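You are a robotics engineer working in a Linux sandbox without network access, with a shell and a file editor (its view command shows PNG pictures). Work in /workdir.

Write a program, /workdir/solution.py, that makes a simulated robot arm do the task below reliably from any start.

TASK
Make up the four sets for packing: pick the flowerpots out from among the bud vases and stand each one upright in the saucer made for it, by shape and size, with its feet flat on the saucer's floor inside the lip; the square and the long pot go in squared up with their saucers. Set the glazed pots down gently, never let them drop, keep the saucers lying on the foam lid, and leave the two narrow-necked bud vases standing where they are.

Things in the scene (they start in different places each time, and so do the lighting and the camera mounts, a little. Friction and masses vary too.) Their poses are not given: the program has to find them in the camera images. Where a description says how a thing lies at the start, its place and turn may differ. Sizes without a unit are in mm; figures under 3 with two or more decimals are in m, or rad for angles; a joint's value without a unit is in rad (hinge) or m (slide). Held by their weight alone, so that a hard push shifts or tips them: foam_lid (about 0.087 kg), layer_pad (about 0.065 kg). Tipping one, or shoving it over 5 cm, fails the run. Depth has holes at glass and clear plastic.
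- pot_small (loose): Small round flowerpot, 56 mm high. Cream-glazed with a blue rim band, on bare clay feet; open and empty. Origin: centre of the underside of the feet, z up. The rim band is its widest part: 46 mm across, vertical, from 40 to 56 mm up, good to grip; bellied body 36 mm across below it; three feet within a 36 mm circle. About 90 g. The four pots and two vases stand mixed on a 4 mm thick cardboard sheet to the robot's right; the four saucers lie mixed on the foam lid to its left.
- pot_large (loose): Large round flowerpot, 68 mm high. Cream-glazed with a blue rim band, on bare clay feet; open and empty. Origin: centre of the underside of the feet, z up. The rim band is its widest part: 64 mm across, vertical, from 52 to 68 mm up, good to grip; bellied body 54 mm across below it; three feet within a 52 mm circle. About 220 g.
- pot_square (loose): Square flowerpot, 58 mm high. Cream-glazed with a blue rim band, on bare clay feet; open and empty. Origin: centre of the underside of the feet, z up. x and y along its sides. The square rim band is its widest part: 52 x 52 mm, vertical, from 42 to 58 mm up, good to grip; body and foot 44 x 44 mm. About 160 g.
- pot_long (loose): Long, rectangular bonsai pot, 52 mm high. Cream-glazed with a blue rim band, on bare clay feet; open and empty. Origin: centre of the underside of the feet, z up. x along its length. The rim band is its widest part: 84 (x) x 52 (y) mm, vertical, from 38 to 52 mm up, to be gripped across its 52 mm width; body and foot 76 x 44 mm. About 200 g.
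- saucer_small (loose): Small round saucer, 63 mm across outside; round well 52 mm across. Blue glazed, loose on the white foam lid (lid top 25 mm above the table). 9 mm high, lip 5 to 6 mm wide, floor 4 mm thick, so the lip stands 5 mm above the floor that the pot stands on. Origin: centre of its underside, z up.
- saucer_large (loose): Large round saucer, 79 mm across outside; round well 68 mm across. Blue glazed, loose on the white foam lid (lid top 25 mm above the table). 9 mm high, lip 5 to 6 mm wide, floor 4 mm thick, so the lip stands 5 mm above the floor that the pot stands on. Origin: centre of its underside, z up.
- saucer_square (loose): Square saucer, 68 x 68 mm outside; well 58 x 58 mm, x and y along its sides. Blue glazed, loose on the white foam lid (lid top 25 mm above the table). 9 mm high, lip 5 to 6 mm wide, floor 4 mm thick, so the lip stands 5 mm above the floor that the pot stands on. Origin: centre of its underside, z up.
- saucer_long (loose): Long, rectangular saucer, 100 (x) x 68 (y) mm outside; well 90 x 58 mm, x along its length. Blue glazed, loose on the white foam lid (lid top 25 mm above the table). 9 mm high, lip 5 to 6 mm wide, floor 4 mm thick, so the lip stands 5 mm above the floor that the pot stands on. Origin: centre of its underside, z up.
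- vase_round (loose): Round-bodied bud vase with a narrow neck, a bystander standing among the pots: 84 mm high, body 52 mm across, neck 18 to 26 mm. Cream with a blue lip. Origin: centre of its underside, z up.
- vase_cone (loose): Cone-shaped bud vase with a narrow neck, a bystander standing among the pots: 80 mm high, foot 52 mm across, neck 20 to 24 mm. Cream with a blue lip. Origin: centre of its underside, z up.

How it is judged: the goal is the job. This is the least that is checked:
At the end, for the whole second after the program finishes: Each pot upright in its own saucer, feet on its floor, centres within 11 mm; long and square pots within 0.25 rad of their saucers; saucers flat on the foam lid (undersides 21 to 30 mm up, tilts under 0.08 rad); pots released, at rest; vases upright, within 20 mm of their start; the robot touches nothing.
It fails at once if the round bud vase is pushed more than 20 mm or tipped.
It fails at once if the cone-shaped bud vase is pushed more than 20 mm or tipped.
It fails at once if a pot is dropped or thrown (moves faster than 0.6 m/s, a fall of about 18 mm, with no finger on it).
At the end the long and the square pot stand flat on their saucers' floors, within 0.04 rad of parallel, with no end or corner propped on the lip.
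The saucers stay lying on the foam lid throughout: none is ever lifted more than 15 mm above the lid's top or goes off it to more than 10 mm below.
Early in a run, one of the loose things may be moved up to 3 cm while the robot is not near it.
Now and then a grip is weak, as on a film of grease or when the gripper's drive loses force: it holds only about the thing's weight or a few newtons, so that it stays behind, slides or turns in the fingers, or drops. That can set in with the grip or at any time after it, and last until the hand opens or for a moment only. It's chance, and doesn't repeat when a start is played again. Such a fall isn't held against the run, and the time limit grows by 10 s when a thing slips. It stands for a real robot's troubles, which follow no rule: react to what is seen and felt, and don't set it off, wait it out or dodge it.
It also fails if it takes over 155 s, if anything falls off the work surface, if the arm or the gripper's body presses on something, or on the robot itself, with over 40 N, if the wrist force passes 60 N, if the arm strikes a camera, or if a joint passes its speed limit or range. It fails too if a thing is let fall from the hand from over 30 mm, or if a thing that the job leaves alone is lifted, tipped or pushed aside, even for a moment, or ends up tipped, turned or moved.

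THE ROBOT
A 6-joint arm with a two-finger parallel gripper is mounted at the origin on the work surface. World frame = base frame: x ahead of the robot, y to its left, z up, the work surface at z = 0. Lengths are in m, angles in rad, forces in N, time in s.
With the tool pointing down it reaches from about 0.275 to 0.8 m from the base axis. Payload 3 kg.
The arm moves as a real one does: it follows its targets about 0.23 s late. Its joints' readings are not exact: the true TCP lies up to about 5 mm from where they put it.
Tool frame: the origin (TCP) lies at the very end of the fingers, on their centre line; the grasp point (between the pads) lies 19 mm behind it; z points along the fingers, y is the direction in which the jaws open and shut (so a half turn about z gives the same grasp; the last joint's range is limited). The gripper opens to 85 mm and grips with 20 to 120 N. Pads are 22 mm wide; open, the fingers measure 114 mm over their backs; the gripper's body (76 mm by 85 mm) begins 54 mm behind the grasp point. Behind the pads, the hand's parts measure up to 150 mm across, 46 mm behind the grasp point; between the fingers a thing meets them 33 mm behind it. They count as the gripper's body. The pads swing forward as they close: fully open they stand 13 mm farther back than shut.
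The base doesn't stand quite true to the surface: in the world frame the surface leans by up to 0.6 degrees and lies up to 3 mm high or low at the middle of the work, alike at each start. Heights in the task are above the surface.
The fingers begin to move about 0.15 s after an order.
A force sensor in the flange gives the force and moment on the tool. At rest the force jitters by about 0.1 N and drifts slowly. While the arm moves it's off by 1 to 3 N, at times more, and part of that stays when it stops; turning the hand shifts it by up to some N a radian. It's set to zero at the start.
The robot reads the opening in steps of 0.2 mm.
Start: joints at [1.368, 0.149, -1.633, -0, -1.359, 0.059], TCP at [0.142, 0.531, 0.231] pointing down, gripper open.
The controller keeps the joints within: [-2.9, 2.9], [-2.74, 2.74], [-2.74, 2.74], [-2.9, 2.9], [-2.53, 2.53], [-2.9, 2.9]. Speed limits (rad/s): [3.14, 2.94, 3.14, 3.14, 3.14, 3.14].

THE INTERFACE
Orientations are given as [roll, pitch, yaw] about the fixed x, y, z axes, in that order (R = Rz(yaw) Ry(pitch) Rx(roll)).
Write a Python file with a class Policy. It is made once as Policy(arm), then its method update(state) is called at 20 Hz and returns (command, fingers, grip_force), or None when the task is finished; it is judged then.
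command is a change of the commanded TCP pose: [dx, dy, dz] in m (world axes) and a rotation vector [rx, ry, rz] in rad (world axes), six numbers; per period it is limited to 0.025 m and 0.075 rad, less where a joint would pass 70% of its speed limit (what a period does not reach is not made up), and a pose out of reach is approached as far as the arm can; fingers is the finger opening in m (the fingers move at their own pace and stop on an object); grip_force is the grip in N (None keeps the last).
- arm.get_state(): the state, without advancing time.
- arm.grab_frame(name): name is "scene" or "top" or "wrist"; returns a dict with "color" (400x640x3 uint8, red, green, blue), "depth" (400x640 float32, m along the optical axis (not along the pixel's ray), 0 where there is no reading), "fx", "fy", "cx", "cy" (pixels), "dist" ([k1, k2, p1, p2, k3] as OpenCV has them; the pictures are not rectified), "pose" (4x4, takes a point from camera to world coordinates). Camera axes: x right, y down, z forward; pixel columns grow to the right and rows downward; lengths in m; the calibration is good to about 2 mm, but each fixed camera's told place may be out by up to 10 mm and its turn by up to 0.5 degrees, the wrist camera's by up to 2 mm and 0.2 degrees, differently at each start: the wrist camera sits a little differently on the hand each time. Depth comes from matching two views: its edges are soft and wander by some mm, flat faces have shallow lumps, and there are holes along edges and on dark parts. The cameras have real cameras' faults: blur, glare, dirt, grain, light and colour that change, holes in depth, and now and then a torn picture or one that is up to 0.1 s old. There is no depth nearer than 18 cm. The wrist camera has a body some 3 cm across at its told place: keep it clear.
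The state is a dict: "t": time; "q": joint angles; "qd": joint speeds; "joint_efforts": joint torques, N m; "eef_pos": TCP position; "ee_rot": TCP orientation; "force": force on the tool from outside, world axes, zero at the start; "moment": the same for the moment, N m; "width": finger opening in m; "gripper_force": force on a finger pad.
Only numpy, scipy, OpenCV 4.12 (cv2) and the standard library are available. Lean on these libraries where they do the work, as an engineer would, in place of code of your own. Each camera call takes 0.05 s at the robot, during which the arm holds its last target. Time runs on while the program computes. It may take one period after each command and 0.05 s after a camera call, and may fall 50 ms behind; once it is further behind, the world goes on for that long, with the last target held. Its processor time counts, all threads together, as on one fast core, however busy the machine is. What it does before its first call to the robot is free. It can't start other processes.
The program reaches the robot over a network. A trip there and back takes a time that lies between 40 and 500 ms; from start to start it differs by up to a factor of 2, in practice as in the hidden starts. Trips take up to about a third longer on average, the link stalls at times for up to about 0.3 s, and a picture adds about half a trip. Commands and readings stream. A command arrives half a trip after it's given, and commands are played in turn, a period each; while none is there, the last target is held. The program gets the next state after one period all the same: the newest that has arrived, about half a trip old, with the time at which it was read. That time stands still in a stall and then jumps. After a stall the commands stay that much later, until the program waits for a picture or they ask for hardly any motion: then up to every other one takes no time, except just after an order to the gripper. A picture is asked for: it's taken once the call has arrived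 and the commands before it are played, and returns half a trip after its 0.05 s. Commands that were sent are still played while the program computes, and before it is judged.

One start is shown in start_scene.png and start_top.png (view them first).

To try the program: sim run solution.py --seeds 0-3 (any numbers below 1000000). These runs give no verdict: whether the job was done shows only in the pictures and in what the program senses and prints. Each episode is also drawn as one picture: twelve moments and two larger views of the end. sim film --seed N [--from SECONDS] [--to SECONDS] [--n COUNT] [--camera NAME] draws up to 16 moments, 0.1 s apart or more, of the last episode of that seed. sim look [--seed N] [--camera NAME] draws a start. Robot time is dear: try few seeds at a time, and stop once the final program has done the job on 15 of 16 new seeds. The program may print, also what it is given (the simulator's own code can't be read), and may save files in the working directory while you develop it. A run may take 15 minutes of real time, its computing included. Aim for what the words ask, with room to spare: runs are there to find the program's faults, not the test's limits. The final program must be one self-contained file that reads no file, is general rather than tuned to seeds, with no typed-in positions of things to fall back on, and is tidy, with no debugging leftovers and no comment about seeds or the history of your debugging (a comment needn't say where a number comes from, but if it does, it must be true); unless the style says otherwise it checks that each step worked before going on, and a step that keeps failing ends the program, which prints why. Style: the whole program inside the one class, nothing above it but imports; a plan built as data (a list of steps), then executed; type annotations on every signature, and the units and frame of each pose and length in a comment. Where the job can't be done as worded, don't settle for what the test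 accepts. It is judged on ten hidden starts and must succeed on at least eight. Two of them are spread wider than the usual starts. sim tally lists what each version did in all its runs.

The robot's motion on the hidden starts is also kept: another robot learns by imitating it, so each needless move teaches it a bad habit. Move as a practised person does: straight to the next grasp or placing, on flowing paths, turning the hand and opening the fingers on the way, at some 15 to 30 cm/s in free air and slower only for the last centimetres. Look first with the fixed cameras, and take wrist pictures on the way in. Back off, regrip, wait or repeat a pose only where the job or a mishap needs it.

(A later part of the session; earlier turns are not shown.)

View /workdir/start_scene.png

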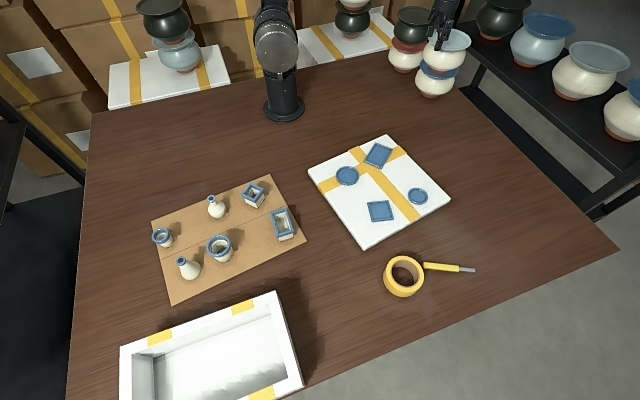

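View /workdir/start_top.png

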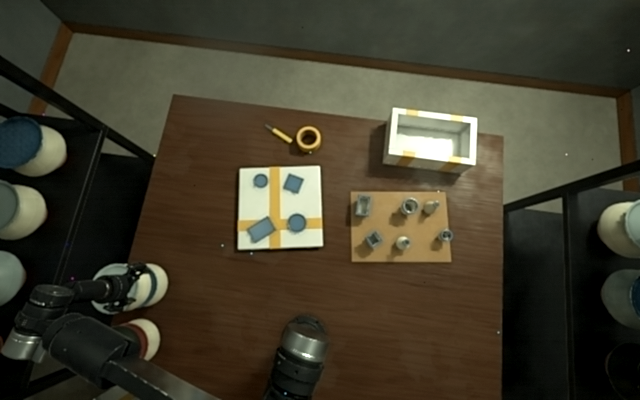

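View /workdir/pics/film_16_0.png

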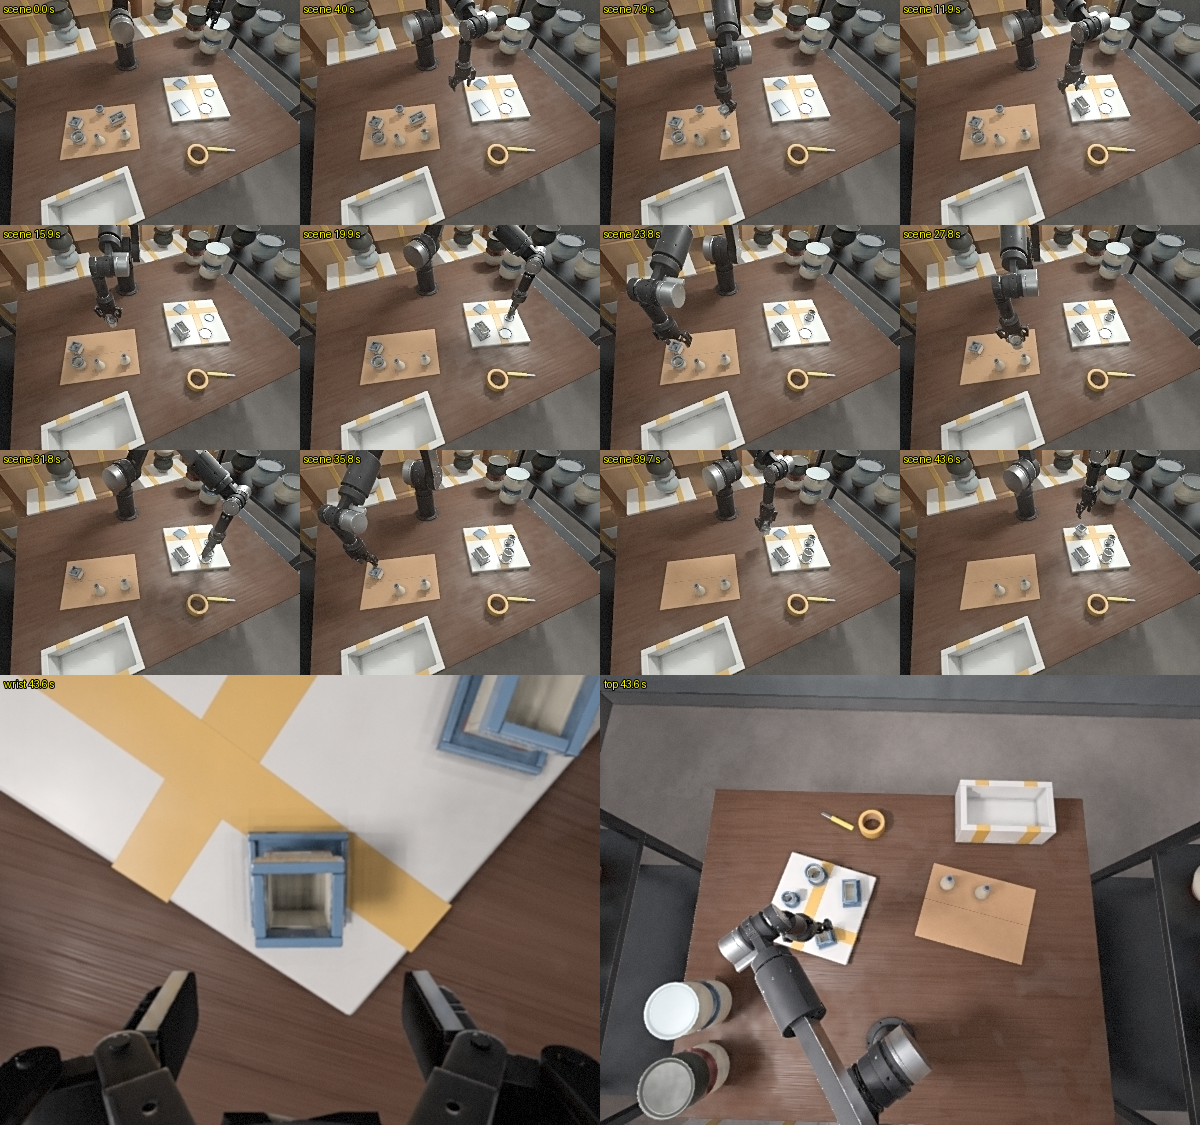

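```bash
cd /workdir && python3 dev/show.py a607064f 6 9 13 16 7 4
```

View /workdir/dev/a.png

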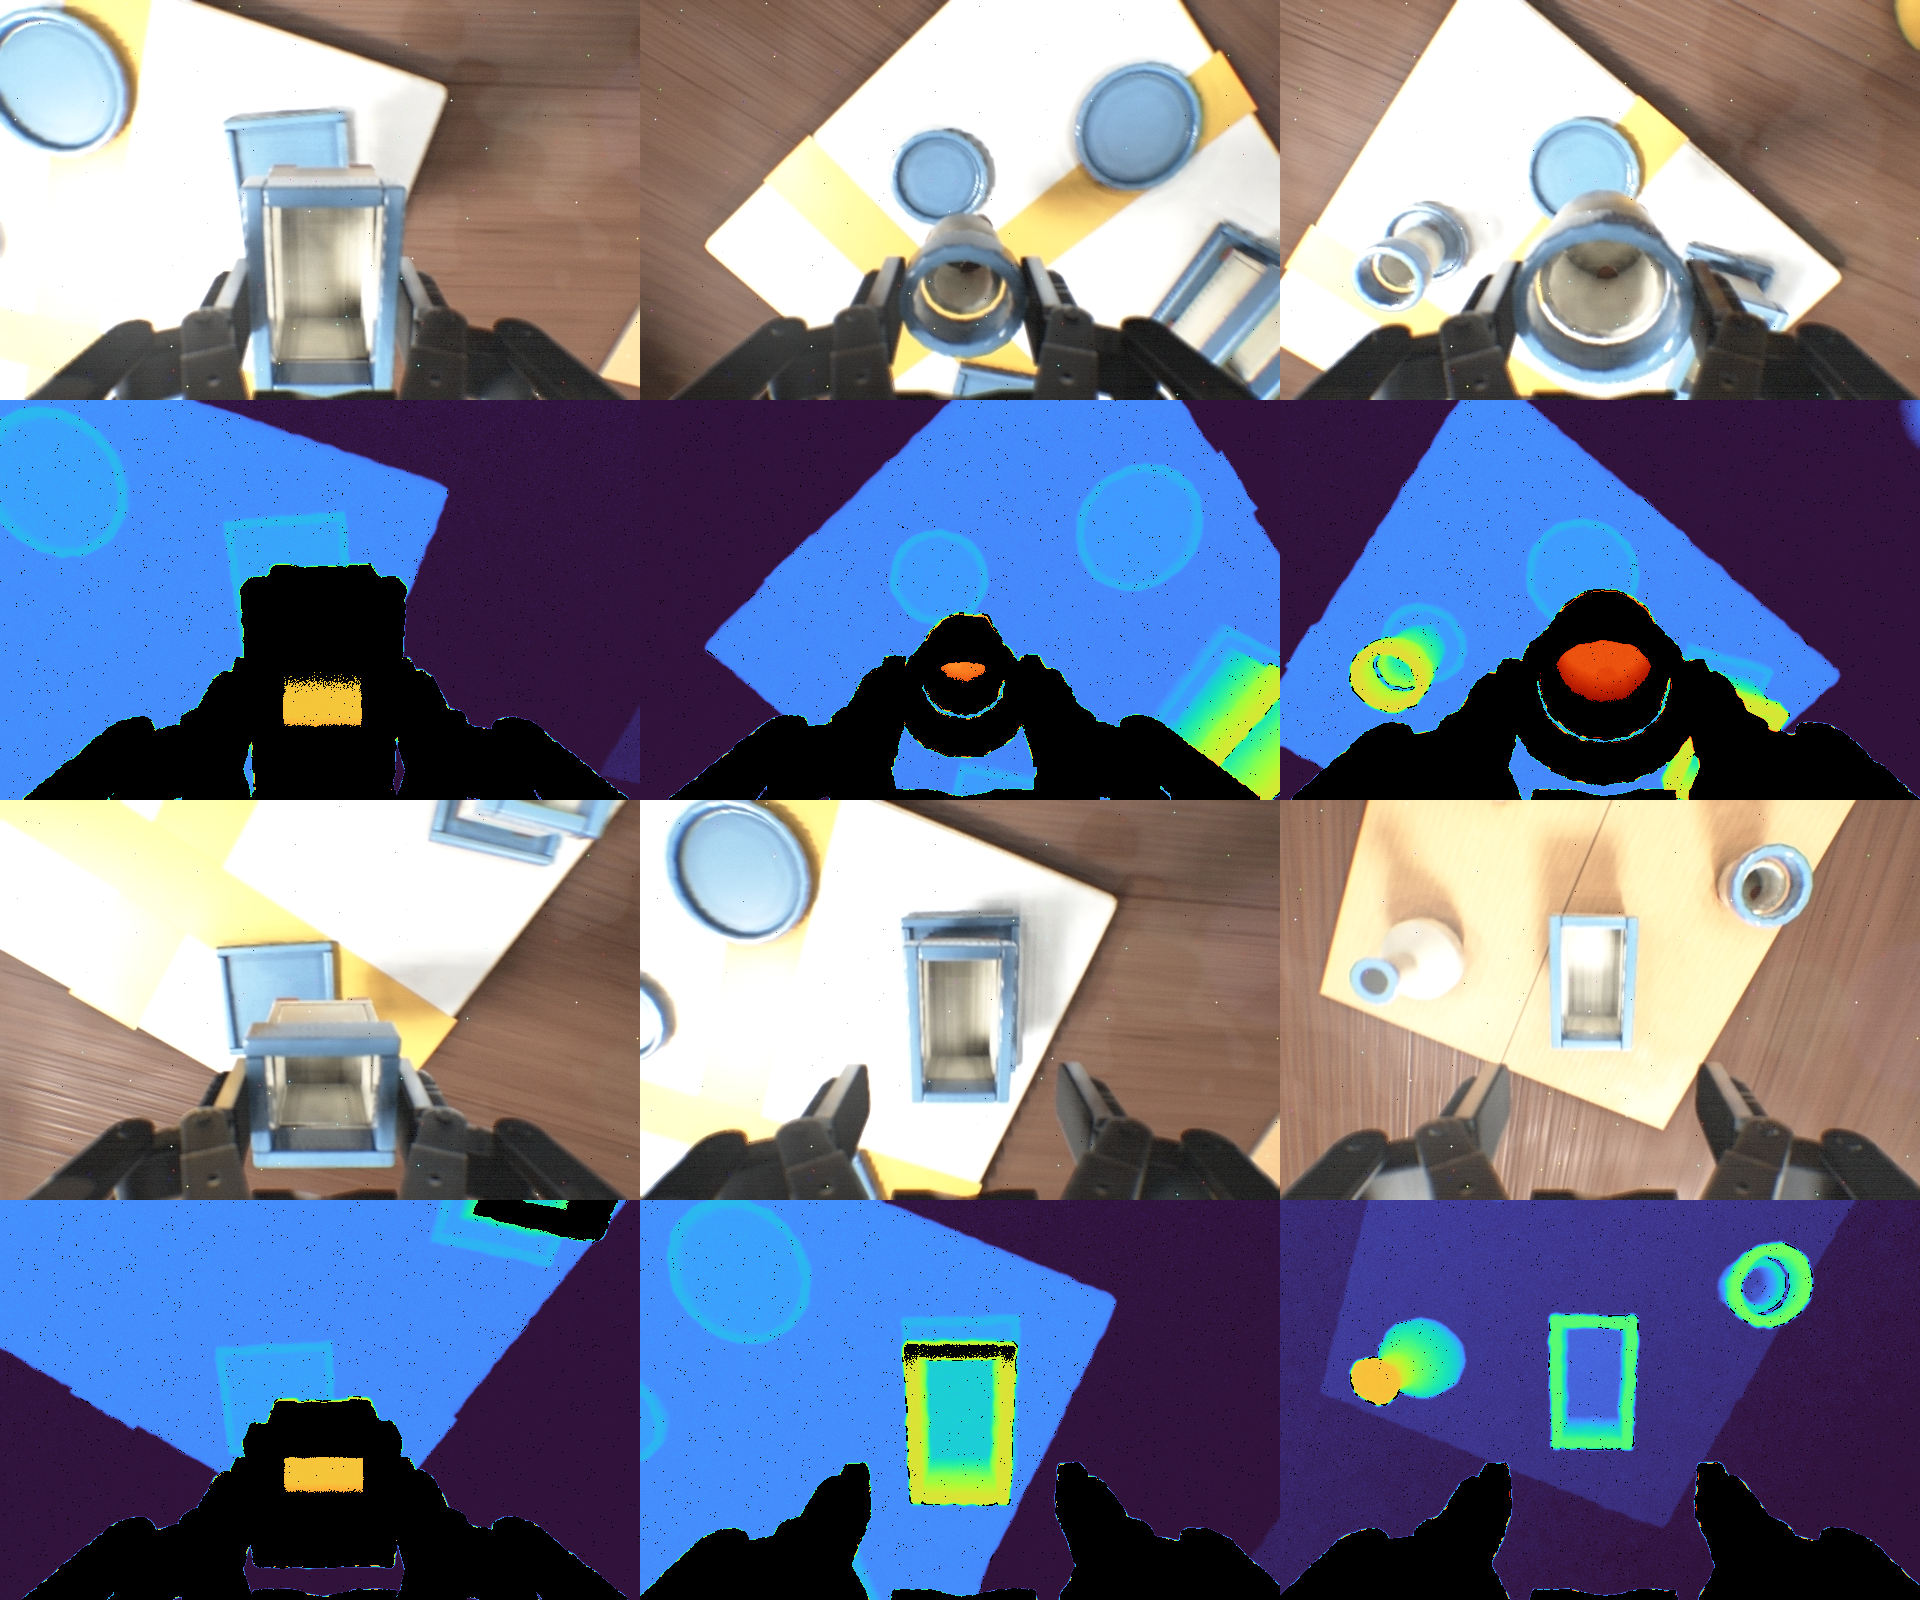

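```bash
cd /workdir && cat > dev/t3.py <<'E'
import sys;sys.path.insert(0,'/workdir')
from u import *
from solution import Policy
from scipy.spatial.transform import Rotation as R
from scipy.optimize import least_squares
fr,log=pickle.load(open('dev/runs/a607064f.pkl','rb'))
class A:
    def grab_frame(s,n): return s.f
a=A();P=Policy(a);img=np.zeros((1500,2000,3),np.uint8)
f2,_=pickle.load(open('dev/p1_22858.pkl','rb'))
for f in f2: f['things']=fr[6]['things']
for f in fr[2:]+f2[6:]:
    a.f=f;c=P._cloud('wrist');C=cloud(f);D=f['depth'];g=np.hypot(*np.gradient(D));C=C[(D>0)&(g<.003)]
    for i,n in enumerate(['pot_small','pot_large','pot_square','pot_long','vase_a','vase_b']):
        xy,yaw,b,_=f['things'][n];t=P._fit(c,P.Thing(P.SHAPES[n],xy,yaw,b),.03)
        if t and t.score>.6:
            d=P._outline_distance(t.shape,C[:,:2]-t.xy,t.yaw)*1000;z=(C[:,2]-t.base)*1000;m=(d<(10 if i<4 else 20))&(d>-30)&(z>-3)&(z<(70 if i<4 else 86))
            if i<4: img[(720-z[m]*10).astype(int),(i*500+350+d[m]*10).astype(int)]=255
            else: img[(1470-z[m]*8).astype(int),((i-4)*500+150+d[m]*8).astype(int)]=255
for i in range(4):
    for d in range(-30,11,5): cv2.line(img,(i*500+350+d*10,0),(i*500+350+d*10,740),(0,0,255) if d==0 else (90,60,0))
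for z in range(0,71,10): cv2.line(img,(0,720-z*10),(2000,720-z*10),(90,60,0))
cv2.imwrite('dev/a.png',img)
Q=np.array([l[0]['q'] for l in log]);X=np.array([l[0]['eef_pos'] for l in log])
def fk(p):
    a=Q[:,1];b=a-Q[:,2];c=b-Q[:,4]
    r=p[0]*np.sin(a)+p[1]*np.sin(b)+p[2]*np.sin(c)+p[4]+p[5]*np.cos(b);z=p[3]+p[0]*np.cos(a)+p[1]*np.cos(b)+p[2]*np.cos(c)-p[5]*np.sin(b)
    return np.r_[r-np.hypot(X[:,0],X[:,1]),z-X[:,2]]
r=least_squares(fk,[.4,.4,.3,.3,0,0]);print(r.x,abs(r.fun).max(),abs(np.arctan2(X[:,1],X[:,0])-Q[:,0]).max())
# in-hand side views
img=np.zeros((900,2000,3),np.uint8)
for i,k in enumerate([9,13,16,6]):
    f=fr[k];st=fr[0]['st'];T=np.array([[ 0,-.95614,-.29290,.0742],[1,0,0,.0005],[0,-.29290,.95614,-.14387],[0,0,0,1]])
    g=dict(f);g['pose']=T;C=cloud(g)*1000;m=(f['depth']>0)&(abs(C[...,1])<6)&(C[...,2]<100)&(abs(C[...,0])<50)&(C[...,2]>-10)
    img[(100+C[m][:,2]*8).astype(int),(250+i*500+C[m][:,0]*5).astype(int)]=255
    h=(f['depth'][:,312:334]==0).mean(1)>.5;print(k,np.flatnonzero(np.diff(h)),np.median(C[m&(C[...,2]<50)],0))
cv2.imwrite('dev/b.png',img)
for f in fr[2:]:
    T=np.eye(4);T[:3,:3]=R.from_euler('xyz',f['st']['ee_rot']).as_matrix();T[:3,3]=f['st']['eef_pos'];print(((np.linalg.inv(T)@f['pose'])[:3,3]*1000).round(1),end=' ')
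E
python3 dev/t3.py
```

View /workdir/dev/a.png

```text
[ 3.76147740e-01  5.04156725e-01  3.18402309e-01  2.83057100e-01
  1.10560837e-03 -3.97035950e-04] 9.983891137738121e-05 0.08608673129844832
9 [215 261 279 313 317 356 395] [-12.86771756   0.2451161   23.30721081]
13 [188 190 191 240 300 339 341 384 394] [-18.23594718   0.22650465  32.86806502]
16 [199 200 201 256 291 367 395] [-14.20192032  -0.21803789  22.61362906]
6 [166 281 325] [-26.86447465  -0.22952971  16.90808439]
[  78.   -22.5 -143.6] [  89.2  -15.  -144.8] [  67.9   -1.1 -152.8] [  72.2   -0.3 -153.8] [  71.8   11.6 -148.5] [  74.     0.6 -125.1] [  70.7   -6.6 -150.8] [  68.1    8.2 -156.1] [  74.1    0.5 -127. ] [  65.2  -12.4 -173.3] [ 7.380e+01  1.000e-01 -1.448e+02] [  68.1   10.  -159. ] [  74.1    0.5 -126.1] [  70.8   -7.  -154.9] [  71.9   10.9 -148.1] [  74.     0.6 -126.9]
```

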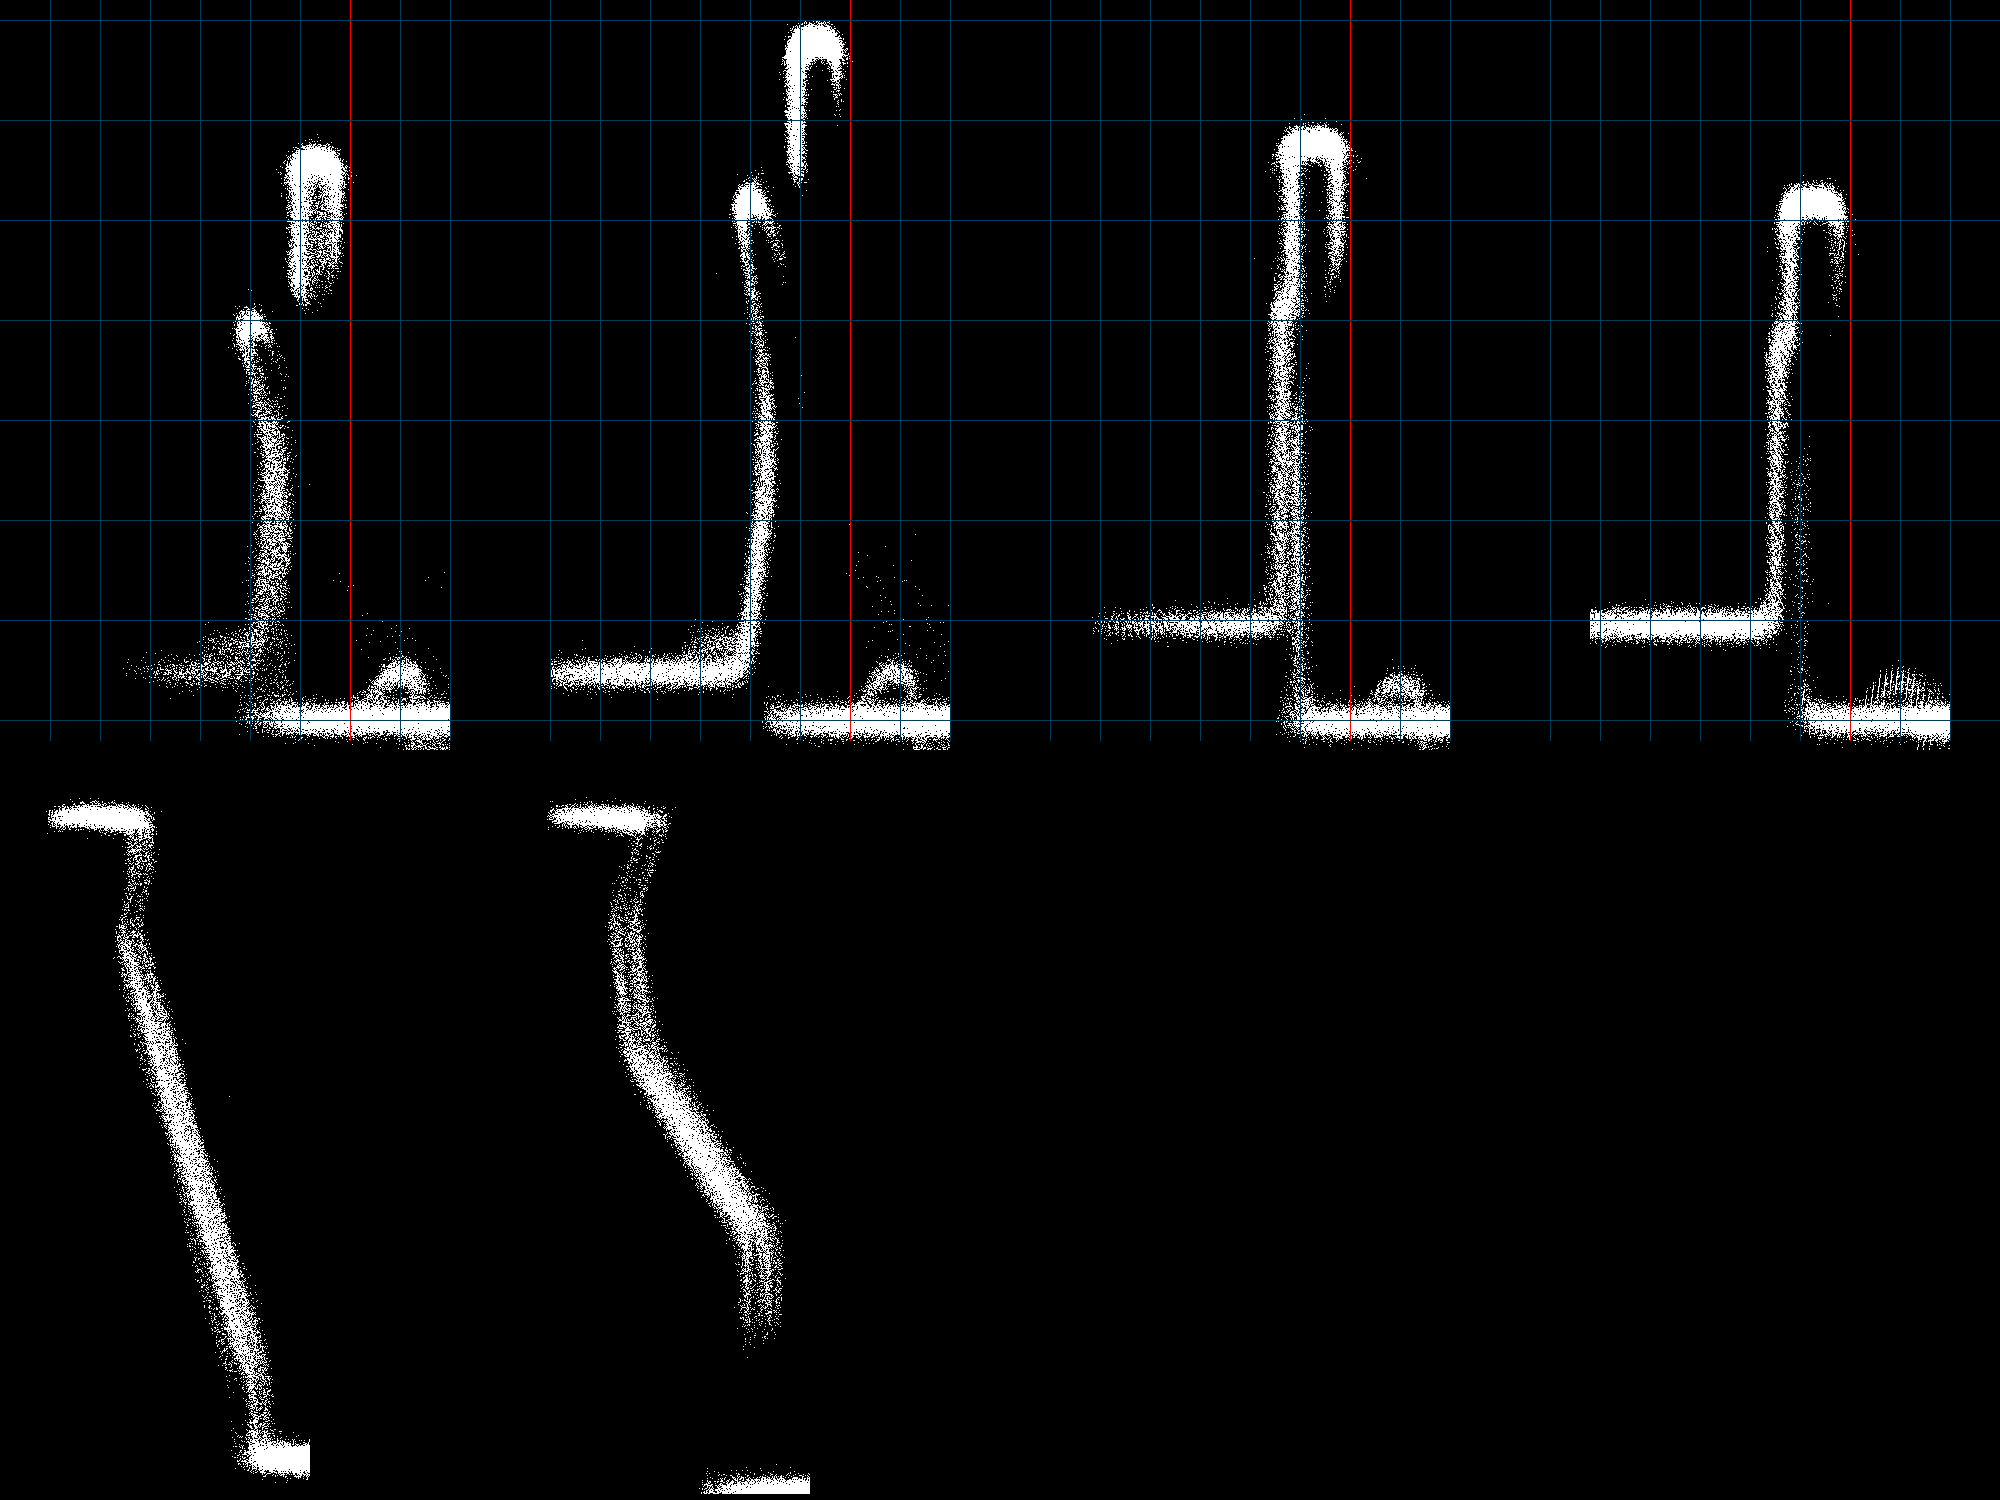

